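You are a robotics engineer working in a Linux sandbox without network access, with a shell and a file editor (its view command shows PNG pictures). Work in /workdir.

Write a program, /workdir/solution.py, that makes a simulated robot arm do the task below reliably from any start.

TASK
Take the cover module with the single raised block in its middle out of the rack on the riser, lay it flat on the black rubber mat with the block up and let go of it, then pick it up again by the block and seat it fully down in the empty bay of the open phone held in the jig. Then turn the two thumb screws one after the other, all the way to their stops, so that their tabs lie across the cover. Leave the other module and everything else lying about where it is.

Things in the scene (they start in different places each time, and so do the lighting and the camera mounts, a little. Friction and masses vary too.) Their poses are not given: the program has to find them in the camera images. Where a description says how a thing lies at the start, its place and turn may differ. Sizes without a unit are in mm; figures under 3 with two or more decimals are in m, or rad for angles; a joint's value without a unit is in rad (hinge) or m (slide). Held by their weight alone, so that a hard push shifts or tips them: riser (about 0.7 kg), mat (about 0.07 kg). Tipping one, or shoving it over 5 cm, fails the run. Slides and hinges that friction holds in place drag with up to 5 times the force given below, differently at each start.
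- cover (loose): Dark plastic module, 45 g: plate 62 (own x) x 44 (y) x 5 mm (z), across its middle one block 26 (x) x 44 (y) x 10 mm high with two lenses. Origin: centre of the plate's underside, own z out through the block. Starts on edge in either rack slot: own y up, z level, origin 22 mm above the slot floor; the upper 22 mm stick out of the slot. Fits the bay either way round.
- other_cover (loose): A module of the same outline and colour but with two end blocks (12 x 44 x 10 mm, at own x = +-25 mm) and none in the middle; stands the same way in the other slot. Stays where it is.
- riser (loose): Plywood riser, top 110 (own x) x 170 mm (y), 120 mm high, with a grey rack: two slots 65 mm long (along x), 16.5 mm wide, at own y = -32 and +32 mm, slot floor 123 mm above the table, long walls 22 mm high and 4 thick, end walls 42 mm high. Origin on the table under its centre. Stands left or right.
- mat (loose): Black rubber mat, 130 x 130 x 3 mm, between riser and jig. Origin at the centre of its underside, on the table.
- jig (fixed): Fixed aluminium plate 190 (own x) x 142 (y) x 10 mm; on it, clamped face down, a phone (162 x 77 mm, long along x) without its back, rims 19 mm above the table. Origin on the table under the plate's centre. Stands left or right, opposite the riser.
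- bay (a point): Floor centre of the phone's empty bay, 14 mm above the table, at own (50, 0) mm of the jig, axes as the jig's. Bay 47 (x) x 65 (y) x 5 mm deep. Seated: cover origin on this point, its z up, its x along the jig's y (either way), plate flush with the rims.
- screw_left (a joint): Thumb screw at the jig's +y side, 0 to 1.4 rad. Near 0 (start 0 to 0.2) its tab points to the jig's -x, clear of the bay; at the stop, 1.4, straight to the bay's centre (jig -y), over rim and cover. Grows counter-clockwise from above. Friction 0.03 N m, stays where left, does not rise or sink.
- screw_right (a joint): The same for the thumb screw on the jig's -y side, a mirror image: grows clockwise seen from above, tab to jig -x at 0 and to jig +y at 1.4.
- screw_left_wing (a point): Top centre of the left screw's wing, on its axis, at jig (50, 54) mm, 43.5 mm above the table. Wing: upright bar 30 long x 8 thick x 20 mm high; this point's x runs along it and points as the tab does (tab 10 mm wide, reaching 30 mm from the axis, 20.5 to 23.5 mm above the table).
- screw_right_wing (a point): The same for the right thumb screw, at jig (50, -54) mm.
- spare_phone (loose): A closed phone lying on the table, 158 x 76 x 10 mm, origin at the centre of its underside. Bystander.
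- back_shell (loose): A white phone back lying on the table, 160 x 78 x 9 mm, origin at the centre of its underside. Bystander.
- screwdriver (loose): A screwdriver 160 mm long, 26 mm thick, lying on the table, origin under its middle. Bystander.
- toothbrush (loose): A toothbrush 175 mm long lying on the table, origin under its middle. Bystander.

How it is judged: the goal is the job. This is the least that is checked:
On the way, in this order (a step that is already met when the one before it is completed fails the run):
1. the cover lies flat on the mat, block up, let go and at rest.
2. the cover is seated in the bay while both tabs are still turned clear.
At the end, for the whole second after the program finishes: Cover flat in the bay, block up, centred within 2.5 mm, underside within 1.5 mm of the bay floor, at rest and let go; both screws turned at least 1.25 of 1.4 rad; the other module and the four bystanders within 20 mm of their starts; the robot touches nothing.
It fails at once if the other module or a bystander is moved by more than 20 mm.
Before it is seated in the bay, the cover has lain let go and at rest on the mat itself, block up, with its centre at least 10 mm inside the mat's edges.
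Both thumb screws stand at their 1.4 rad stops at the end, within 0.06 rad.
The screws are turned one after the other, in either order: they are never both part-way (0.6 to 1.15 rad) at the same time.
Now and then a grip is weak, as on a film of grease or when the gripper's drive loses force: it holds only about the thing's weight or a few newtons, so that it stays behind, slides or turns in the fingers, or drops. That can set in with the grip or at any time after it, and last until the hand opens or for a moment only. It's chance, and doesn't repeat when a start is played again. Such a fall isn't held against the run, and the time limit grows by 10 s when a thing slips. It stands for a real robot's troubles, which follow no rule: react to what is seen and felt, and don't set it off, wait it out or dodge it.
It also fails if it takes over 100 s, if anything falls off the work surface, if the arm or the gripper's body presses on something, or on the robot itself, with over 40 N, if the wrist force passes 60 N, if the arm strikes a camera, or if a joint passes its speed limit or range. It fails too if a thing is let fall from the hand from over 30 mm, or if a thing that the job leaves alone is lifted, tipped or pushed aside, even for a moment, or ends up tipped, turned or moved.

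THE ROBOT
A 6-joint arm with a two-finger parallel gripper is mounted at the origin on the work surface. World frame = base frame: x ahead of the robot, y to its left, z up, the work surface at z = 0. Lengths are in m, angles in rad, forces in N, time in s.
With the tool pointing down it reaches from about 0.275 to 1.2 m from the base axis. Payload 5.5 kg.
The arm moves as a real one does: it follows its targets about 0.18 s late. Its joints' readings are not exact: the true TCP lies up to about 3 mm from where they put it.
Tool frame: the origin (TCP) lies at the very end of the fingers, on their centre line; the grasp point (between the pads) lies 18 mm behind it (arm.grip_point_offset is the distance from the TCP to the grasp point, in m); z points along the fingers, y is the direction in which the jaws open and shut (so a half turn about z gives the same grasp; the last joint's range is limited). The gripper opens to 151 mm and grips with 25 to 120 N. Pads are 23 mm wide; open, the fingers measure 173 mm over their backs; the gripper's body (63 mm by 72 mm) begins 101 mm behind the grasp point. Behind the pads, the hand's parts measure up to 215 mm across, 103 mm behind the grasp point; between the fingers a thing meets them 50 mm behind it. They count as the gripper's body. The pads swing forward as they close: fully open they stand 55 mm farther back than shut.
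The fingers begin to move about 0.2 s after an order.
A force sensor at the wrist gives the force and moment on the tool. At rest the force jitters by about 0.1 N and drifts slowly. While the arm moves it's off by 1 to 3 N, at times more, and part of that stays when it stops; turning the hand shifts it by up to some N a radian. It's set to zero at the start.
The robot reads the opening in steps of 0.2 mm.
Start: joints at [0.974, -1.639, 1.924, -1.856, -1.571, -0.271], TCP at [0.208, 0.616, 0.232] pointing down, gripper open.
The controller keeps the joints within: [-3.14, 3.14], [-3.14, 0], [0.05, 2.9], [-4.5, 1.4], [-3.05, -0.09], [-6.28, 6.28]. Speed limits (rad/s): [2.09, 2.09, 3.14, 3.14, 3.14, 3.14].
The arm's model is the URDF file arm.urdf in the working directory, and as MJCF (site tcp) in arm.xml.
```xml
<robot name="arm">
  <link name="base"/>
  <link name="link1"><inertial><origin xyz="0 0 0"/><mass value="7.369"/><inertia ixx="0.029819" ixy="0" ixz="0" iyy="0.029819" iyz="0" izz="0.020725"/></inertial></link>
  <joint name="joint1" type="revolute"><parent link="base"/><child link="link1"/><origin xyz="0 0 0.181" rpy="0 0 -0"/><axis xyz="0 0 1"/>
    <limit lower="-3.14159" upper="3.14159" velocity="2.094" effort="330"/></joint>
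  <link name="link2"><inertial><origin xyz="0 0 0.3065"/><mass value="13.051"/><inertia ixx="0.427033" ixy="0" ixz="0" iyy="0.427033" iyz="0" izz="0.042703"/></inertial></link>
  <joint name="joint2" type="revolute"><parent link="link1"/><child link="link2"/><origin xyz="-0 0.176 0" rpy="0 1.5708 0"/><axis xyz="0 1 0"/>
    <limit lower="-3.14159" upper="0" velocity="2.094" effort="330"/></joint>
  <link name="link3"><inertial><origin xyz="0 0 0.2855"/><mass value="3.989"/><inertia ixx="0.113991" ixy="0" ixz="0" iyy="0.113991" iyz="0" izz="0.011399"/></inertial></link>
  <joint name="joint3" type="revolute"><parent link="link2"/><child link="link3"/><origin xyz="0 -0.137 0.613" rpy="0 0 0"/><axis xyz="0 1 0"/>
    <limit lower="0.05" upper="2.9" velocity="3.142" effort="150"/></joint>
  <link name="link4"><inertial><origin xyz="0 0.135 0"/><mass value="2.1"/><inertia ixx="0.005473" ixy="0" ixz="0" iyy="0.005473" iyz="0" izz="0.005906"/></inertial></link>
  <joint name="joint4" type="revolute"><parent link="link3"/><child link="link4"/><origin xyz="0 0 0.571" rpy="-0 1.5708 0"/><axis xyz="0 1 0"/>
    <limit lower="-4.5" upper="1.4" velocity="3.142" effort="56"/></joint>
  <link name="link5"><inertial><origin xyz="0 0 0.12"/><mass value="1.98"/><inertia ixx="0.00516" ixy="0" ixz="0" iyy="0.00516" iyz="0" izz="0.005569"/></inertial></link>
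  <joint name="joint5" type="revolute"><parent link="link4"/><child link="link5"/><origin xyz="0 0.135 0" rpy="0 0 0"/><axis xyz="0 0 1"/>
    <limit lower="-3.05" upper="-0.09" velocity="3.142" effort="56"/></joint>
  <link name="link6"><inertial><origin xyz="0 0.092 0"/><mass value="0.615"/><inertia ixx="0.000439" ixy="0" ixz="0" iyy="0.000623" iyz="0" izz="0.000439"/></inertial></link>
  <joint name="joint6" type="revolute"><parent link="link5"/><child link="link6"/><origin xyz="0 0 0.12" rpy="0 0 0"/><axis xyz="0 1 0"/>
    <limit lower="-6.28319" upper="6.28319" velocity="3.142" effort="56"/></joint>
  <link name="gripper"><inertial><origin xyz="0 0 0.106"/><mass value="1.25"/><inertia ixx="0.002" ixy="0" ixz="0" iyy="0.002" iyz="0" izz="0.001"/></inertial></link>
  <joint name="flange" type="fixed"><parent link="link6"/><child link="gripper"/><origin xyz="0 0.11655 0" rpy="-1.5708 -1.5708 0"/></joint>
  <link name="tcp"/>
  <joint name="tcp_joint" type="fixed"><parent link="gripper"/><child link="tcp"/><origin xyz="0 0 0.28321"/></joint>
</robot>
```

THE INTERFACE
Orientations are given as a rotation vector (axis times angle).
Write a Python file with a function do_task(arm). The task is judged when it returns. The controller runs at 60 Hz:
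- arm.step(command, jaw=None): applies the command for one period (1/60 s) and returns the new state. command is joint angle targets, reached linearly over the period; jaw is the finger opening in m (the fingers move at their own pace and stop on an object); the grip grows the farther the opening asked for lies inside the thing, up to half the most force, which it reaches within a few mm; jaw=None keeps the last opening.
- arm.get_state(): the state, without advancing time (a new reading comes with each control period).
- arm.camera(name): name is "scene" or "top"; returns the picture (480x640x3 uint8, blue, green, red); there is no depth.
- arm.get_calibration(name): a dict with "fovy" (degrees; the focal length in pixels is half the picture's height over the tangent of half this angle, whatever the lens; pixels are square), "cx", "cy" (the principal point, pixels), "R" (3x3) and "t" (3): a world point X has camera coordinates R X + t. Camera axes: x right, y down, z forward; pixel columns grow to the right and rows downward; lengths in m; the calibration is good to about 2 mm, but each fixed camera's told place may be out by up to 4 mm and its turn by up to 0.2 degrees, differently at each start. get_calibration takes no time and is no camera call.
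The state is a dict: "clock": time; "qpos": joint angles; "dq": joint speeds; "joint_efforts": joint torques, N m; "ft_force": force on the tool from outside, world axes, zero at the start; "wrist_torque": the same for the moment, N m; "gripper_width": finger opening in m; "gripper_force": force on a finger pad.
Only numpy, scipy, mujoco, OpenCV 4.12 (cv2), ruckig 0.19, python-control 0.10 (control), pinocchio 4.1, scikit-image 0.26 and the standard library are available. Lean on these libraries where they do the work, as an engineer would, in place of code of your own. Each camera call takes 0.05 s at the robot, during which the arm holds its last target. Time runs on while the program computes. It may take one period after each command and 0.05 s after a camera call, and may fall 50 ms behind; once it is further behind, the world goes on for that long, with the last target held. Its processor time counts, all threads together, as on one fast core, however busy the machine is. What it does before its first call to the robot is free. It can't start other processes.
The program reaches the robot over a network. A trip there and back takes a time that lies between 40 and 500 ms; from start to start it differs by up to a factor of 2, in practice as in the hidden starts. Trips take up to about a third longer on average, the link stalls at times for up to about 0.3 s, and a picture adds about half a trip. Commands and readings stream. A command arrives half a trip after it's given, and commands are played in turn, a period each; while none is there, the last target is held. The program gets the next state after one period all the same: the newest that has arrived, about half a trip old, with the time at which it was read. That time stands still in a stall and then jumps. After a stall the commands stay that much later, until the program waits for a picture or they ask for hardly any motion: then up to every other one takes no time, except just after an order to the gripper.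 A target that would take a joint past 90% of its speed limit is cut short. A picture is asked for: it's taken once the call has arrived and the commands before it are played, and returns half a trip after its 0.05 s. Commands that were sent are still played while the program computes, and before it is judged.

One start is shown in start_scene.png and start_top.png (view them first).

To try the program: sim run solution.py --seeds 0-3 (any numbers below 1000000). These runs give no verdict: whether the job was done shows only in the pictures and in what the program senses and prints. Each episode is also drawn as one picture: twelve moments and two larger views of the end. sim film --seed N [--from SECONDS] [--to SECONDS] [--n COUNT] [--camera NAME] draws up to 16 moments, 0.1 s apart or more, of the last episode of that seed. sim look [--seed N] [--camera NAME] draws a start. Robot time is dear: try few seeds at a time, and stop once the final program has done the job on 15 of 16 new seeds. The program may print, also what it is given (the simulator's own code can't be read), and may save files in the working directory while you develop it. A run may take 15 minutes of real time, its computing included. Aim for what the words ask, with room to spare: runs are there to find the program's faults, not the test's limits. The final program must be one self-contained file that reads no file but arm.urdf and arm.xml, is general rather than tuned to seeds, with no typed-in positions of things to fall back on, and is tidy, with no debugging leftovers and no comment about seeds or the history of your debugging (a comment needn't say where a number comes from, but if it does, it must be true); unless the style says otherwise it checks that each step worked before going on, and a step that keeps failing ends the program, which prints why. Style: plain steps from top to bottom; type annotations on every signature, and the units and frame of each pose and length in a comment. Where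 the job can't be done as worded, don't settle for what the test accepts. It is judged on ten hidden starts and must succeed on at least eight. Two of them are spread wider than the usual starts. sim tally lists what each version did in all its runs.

View /workdir/start_scene.png

View /workdir/start_top.png

```bash
cd /workdir; ls -la; cat arm.xml; sim --help; nproc; python --version
```

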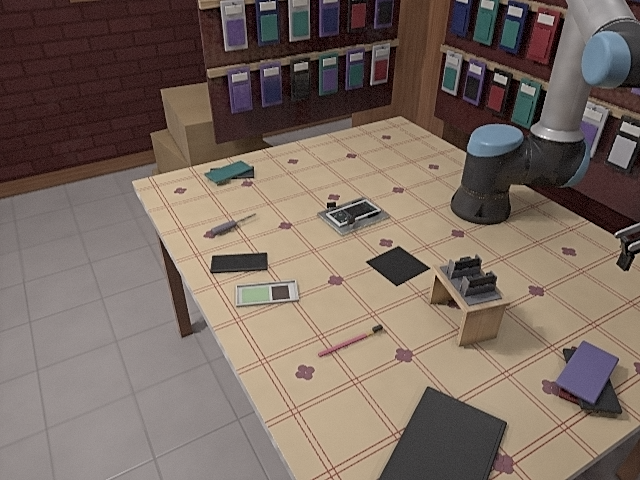

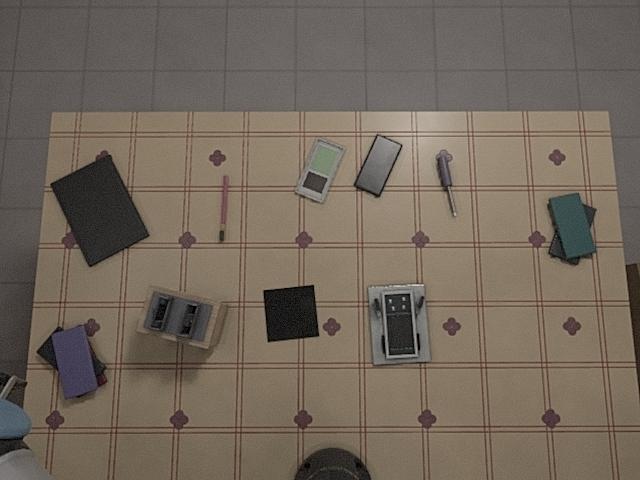

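```text
total 964
drwxr-xr-x  3 agent agent   4096 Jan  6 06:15 .
drwxr-xr-x 23 root  root    4096 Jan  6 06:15 ..
-rw-r--r--  1 agent agent   2863 Jan  1  1970 arm.urdf
-rw-r--r--  1 agent agent   1917 Jan  1  1970 arm.xml
drwxr-xr-x  2 agent agent   4096 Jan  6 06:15 pics
-rw-r--r--  1 agent agent 516342 Jan  1  1970 start_scene.png
-rw-r--r--  1 agent agent 445355 Jan  1  1970 start_top.png
<mujoco model="arm">
  <compiler angle="radian" eulerseq="XYZ"/>
  <worldbody>
    <body name="link1" pos="0 0 0.181" euler="0 0 -0">
      <joint name="joint1" axis="0 0 1" range="-3.14159 3.14159" armature="7.42"/>
      <inertial pos="0 0 0" mass="7.369" fullinertia="0.029819 0.029819 0.020725 0 0 0"/>
      <body name="link2" pos="-0 0.176 0" euler="0 1.5708 0">
        <joint name="joint2" axis="0 1 0" range="-3.14159 0" armature="7.43"/>
        <inertial pos="0 0 0.3065" mass="13.051" fullinertia="0.427033 0.427033 0.042703 0 0 0"/>
        <body name="link3" pos="0 -0.137 0.613" euler="0 0 0">
          <joint name="joint3" axis="0 1 0" range="0.05 2.9" armature="2.79"/>
          <inertial pos="0 0 0.2855" mass="3.989" fullinertia="0.113991 0.113991 0.011399 0 0 0"/>
          <body name="link4" pos="0 0 0.571" euler="-0 1.5708 0">
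            <joint name="joint4" axis="0 1 0" range="-4.5 1.4" armature="0.85"/>
            <inertial pos="0 0.135 0" mass="2.1" fullinertia="0.005473 0.005473 0.005906 0 0 0"/>
            <body name="link5" pos="0 0.135 0" euler="0 0 0">
              <joint name="joint5" axis="0 0 1" range="-3.05 -0.09" armature="0.842"/>
              <inertial pos="0 0 0.12" mass="1.98" fullinertia="0.00516 0.00516 0.005569 0 0 0"/>
              <body name="link6" pos="0 0 0.12" euler="0 0 0">
                <joint name="joint6" axis="0 1 0" range="-6.28319 6.28319" armature="0.833"/>
                <inertial pos="0 0.092 0" mass="0.615" fullinertia="0.000439 0.000623 0.000439 0 0 0"/>
                <body name="gripper" pos="0 0.11655 0" euler="-1.5708 -1.5708 0">
                  <inertial pos="0 0 0.106" mass="1.25" diaginertia="0.002 0.002 0.001"/>
                  <site name="tcp" pos="0 0 0.28321"/>
                </body>
              </body>
            </body>
          </body>
        </body>
      </body>
    </body>
  </worldbody>
</mujoco>usage: sim [-h] {run,look,film,tally} ...

positional arguments:
  {run,look,film,tally}

options:
  -h, --help            show this help message and exit
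4
Python 3.13.15
```

```bash
cd /workdir; sim run --help; sim look --help; sim film --help; sim tally --help; ls pics; sim look --seed 1; ls -la pics; pip list 2>/dev/null | head -50
```

```bash
cd /workdir; mkdir -p dev; python -c "
import cv2,numpy as np
a=cv2.imread('start_top.png');b=cv2.imread('start_scene.png')
A=cv2.resize(a[265:385,125:445],None,fx=5,fy=5,interpolation=cv2.INTER_CUBIC)
B=cv2.resize(b[180:360,305:520],None,fx=1600/215,fy=5*1.3,interpolation=cv2.INTER_CUBIC)
cv2.imwrite('dev/z.png',np.vstack([A,B[:,:1600]]))"
```

View /workdir/dev/z.png

```text
usage: sim run [-h] [--seeds SEEDS] [--film] program

positional arguments:
  program

options:
  -h, --help     show this help message and exit
  --seeds SEEDS
  --film
usage: sim look [-h] [--seed SEED] [--camera CAMERA]

options:
  -h, --help       show this help message and exit
  --seed SEED
  --camera CAMERA
usage: sim film [-h] [--seed SEED] [--from START] [--to STOP] [--n N]
                [--camera CAMERA]

options:
  -h, --help       show this help message and exit
  --seed SEED
  --from START
  --to STOP
  --n N
  --camera CAMERA
usage: sim tally [-h] [program]

positional arguments:
  program

options:
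  -h, --help  show this help message and exit
picture: /workdir/pics/look_1.png
total 524
drwxr-xr-x 2 agent agent   4096 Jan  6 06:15 .
drwxr-xr-x 3 agent agent   4096 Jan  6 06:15 ..
-rw-r--r-- 1 agent agent 527400 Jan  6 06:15 look_1.png
```

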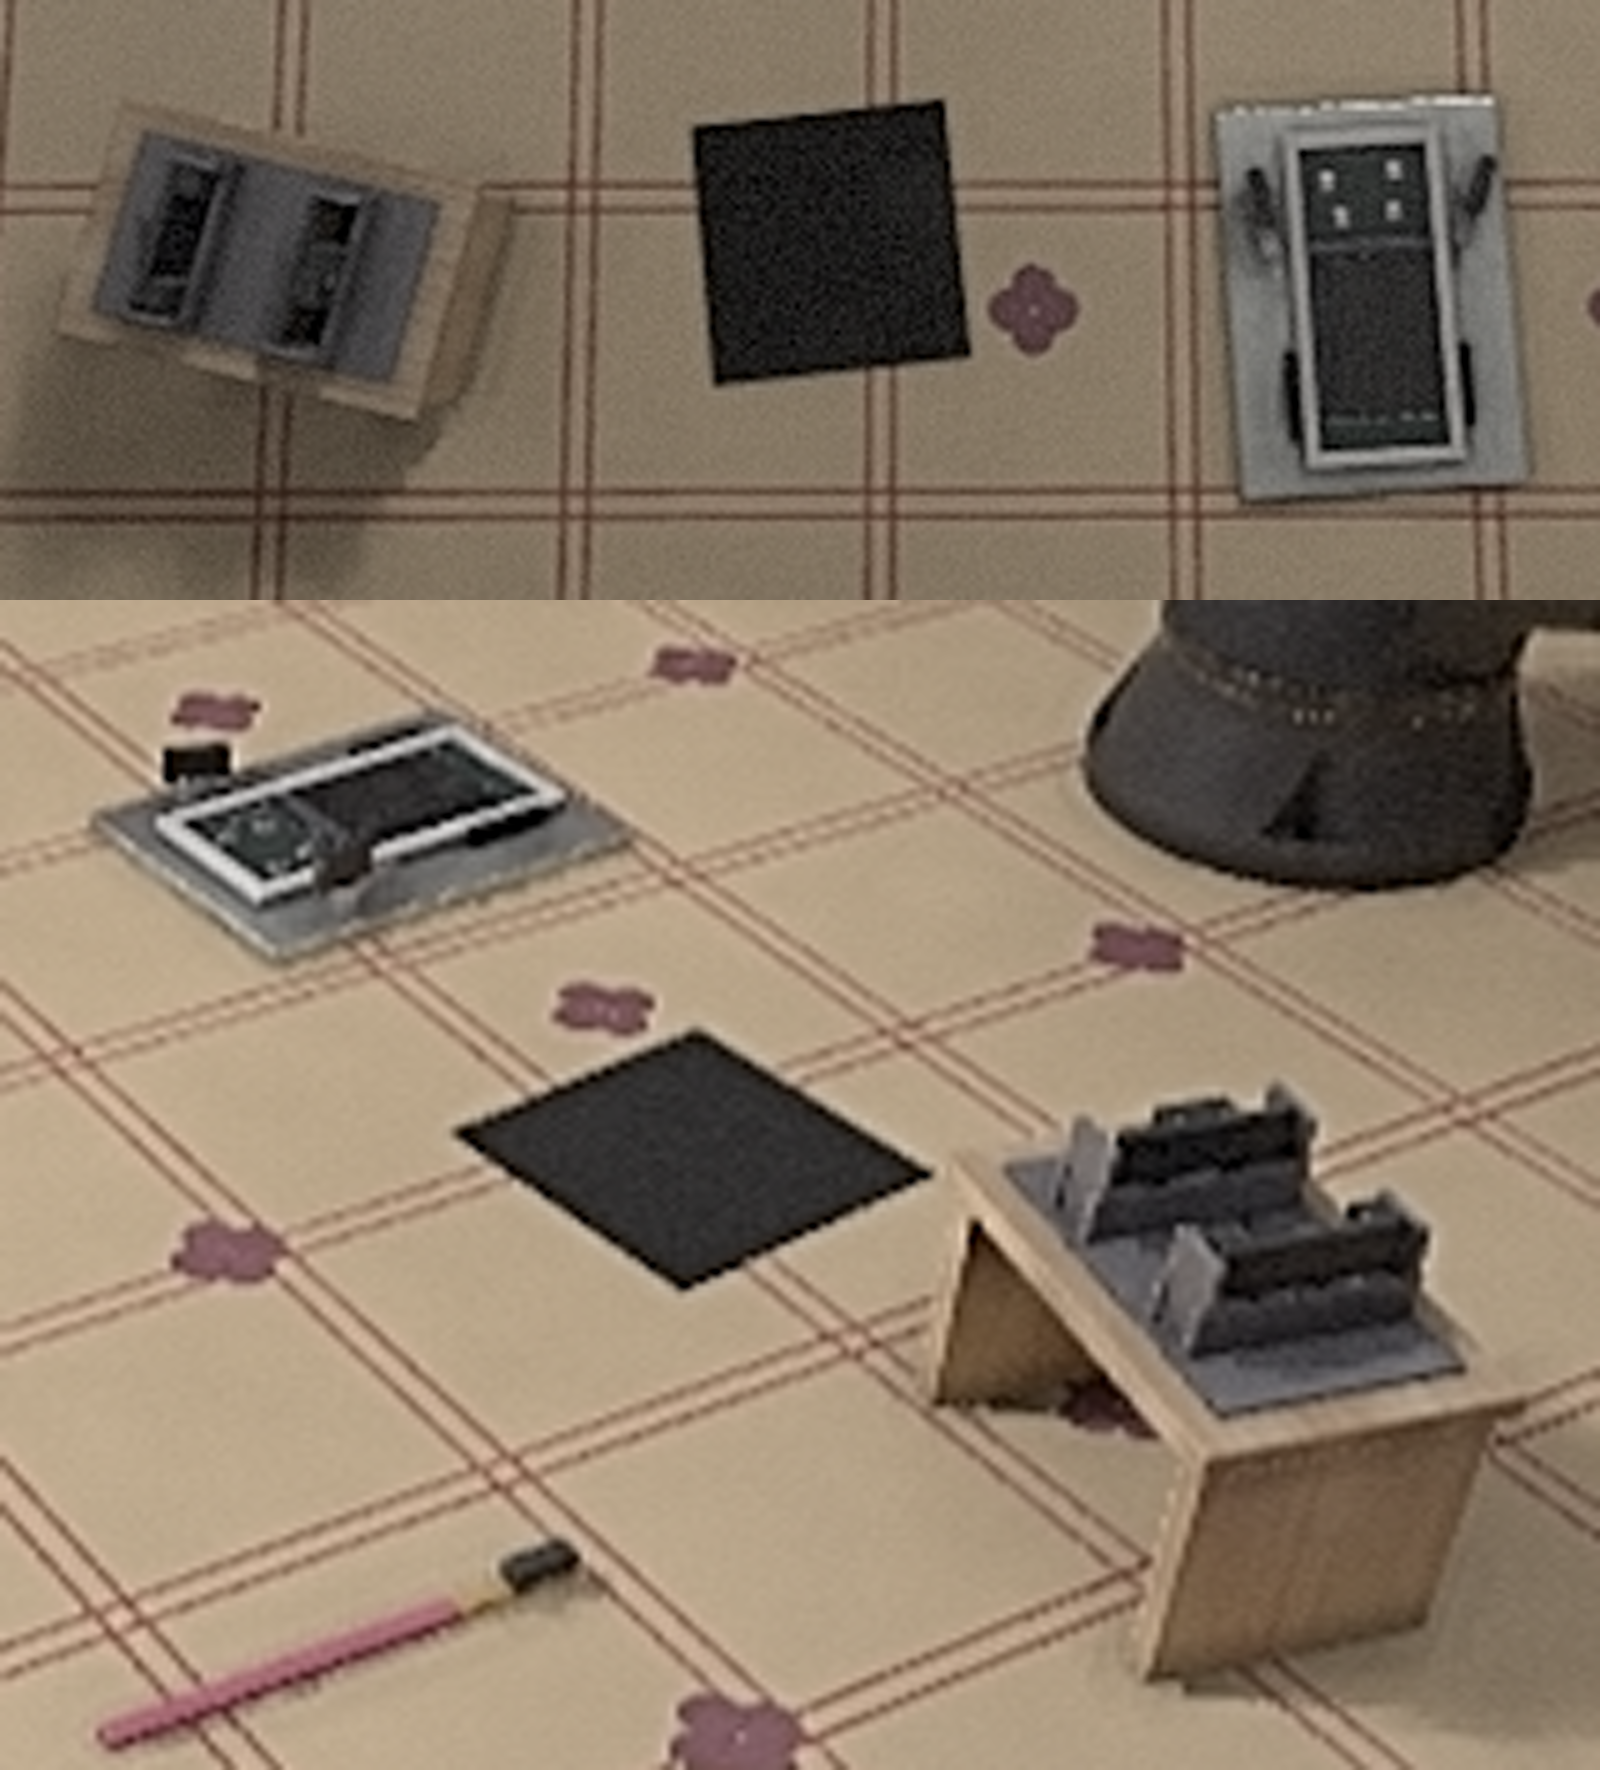

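```bash
cd /workdir; for s in 0 1 2 3 4 5; do for c in top scene; do sim look --seed $s --camera $c; ls -t pics | head -1; cp pics/$(ls -t pics | head -1) dev/look_${s}_$c.png; done; done; python -c "
import cv2,numpy as np
r=[np.hstack([cv2.imread(f'dev/look_{s}_{c}.png') for s in ss]) for ss in ((0,1,2),(3,4,5)) for c in ('top','scene')]
print(r[0].shape)
cv2.imwrite('dev/z.png',np.vstack(r))"
```

View /workdir/dev/z.png

```text
picture: /workdir/pics/look_2.png
look_2.png
picture: /workdir/pics/look_3.png
look_3.png
picture: /workdir/pics/look_4.png
look_4.png
picture: /workdir/pics/look_5.png
look_5.png
picture: /workdir/pics/look_6.png
look_6.png
picture: /workdir/pics/look_7.png
look_7.png
picture: /workdir/pics/look_8.png
look_8.png
picture: /workdir/pics/look_9.png
look_9.png
picture: /workdir/pics/look_10.png
look_10.png
picture: /workdir/pics/look_11.png
look_11.png
picture: /workdir/pics/look_12.png
look_12.png
picture: /workdir/pics/look_13.png
look_13.png
(480, 1920, 3)
```

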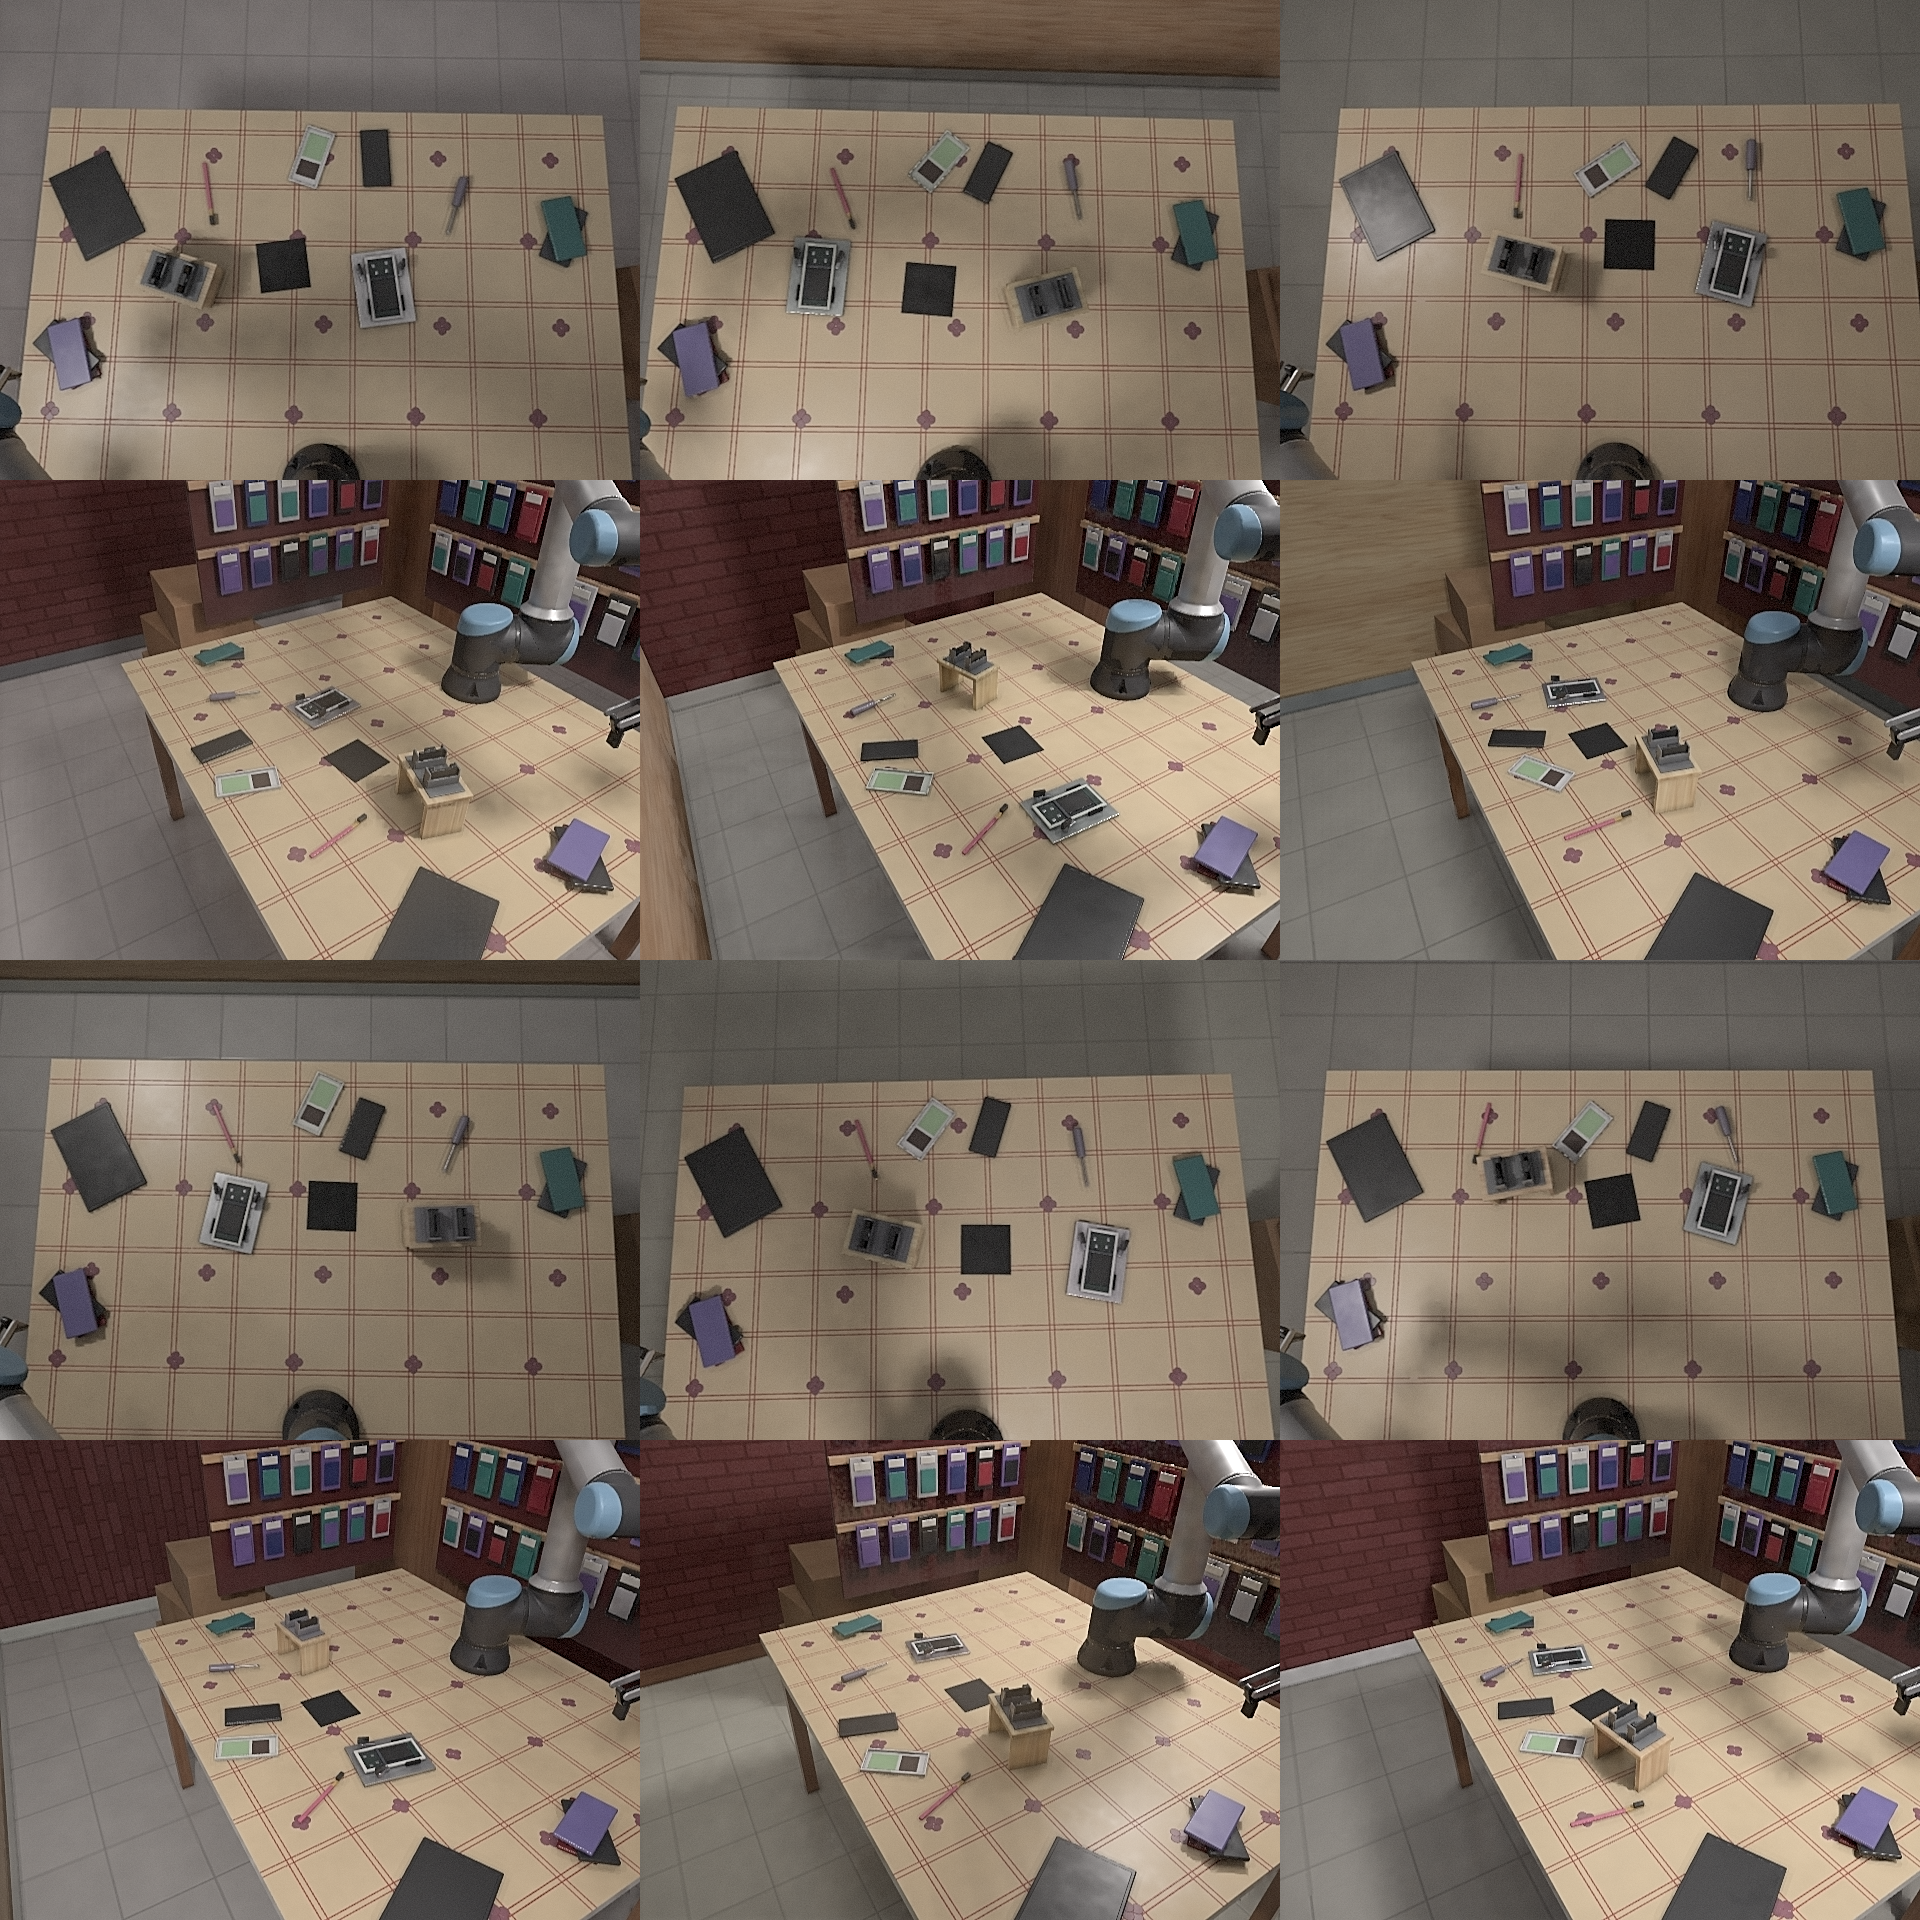

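```bash
cd /workdir; mkdir -p data; cat > dev/cap.py <<'E'
import numpy as np, pickle, time, os
def do_task(arm):
    d={'cal':{n:arm.get_calibration(n) for n in('top','scene')},'top':[],'scene':[]}
    t=[arm.get_state()['clock']]
    for i in range(4):
        for n in('top','scene'):
            d[n].append(arm.camera(n)); t.append(arm.get_state()['clock'])
    print(np.round(t,2)); print(arm.get_state()); print(d['cal'], arm.grip_point_offset, [a for a in dir(arm) if a[0]!='_'])
    k=len([f for f in os.listdir('data') if f.startswith('cap')])
    pickle.dump(d,open(f'data/cap_{int(abs(d["cal"]["top"]["t"][0])*1e7)}.pkl','wb'))
E
time sim run dev/cap.py --seeds 0-1; ls data pics
```

```text
seed 0: ran (2.65 s)
  peaks (forces smoothed over 0.04 s; joint_speed as a share of its limit): {'wrist_N': 0.03, 'joint_speed': 0.0}
  printed:
    [0.   0.12 0.27 0.47 0.62 0.81 0.98 1.13 1.3 ]
    {'clock': 1.3, 'qpos': array([ 0.97399579, -1.63870401,  1.92420827, -1.85630858, -1.57079881,
           -0.27100169]), 'dq': array([-5.80374571e-04,  1.17197280e-03, -5.59871217e-04, -2.49939359e-03,
           -8.21086680e-05,  3.50361966e-03]), 'joint_efforts': array([-9.85142374e-04, -4.01512828e+01, -4.72049314e+01, -4.51878177e+00,
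            1.06461756e-03,  1.25431796e-02]), 'ft_force': array([ 0.06008174, -0.05408097,  0.00492149]), 'wrist_torque': array([-0.0013222 ,  0.00527021, -0.00414388]), 'gripper_force': 0.0, 'gripper_width': 0.150732}
    {'top': {'fovy': 52.71657908587131, 'cx': 322.94349567971244, 'cy': 236.10469119812413, 'R': array([[ 1.23809925e-02, -9.99923209e-01,  5.36125804e-04],
           [-9.87255317e-01, -1.23092118e-02, -1.58667646e-01],
           [ 1.58662061e-01,  1.43516990e-03, -9.87331905e-01]]), 't': array([-0.00421954,  0.59709209,  1.16874703])}, 'scene': {'fovy': 51.151747388823324, 'cx': 319.4551035105406, 'cy': 236.92667284554375, 'R': array([[-0.85567136,  0.51748748,  0.005764  ],
           [ 0.30069171,  0.50620029, -0.80829807],
           [-0.42120187, -0.68990432, -0.58874529]]), 't': array([ 0.49663802, -0.09537393,  1.65602621])}} 0.018 ['IKError', 'camera', 'get_calibration', 'get_state', 'grip_point_offset', 'step']
seed 1: ran (3.06 s)
  peaks (forces smoothed over 0.04 s; joint_speed as a share of its limit): {'wrist_N': 0.03, 'joint_speed': 0.0}
  printed:
    [0.   0.16 0.35 0.62 0.84 1.05 1.27 1.47 1.71]
    {'clock': 1.7083, 'qpos': array([ 0.97400526, -1.63869981,  1.92419035, -1.85629307, -1.57080463,
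           -0.27099125]), 'dq': array([ 3.00101956e-03, -1.96018723e-04, -5.01041940e-05, -1.12087514e-03,
            1.73367589e-03, -1.57033313e-03]), 'joint_efforts': array([-5.22506683e-03, -4.01125203e+01, -4.72123110e+01, -4.51145998e+00,
           -8.08288056e-04, -1.82982739e-03]), 'ft_force': array([ 0.02627149,  0.0207754 , -0.03957531]), 'wrist_torque': array([ 0.0017133 , -0.001192  ,  0.00321541]), 'gripper_force': 0.0, 'gripper_width': 0.150732}
    {'top': {'fovy': 52.71657908587131, 'cx': 322.94349567971244, 'cy': 236.10469119812413, 'R': array([[ 0.01408602, -0.99951291,  0.02784816],
           [-0.98645801, -0.01844277, -0.16297378],
           [ 0.16340799, -0.02517538, -0.98623731]]), 't': array([-0.01866755,  0.60163846,  1.14940617])}, 'scene': {'fovy': 51.151747388823324, 'cx': 319.4551035105406, 'cy': 236.92667284554375, 'R': array([[-0.86785206,  0.49648125, -0.01841659],
           [ 0.30769449,  0.5080087 , -0.80451927],
           [-0.39007294, -0.7038704 , -0.59364094]]), 't': array([ 0.52744397, -0.11171308,  1.64668482])}} 0.018 ['IKError', 'camera', 'get_calibration', 'get_state', 'grip_point_offset', 'step']
2 run
data:
cap_186675.pkl
cap_42195.pkl

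pics:
look_1.png
look_10.png
look_11.png
look_12.png
look_13.png
look_2.png
look_3.png
look_4.png
look_5.png
look_6.png
look_7.png
look_8.png
look_9.png

real	0m7.465s
user	0m0.048s
sys	0m0.005s
```

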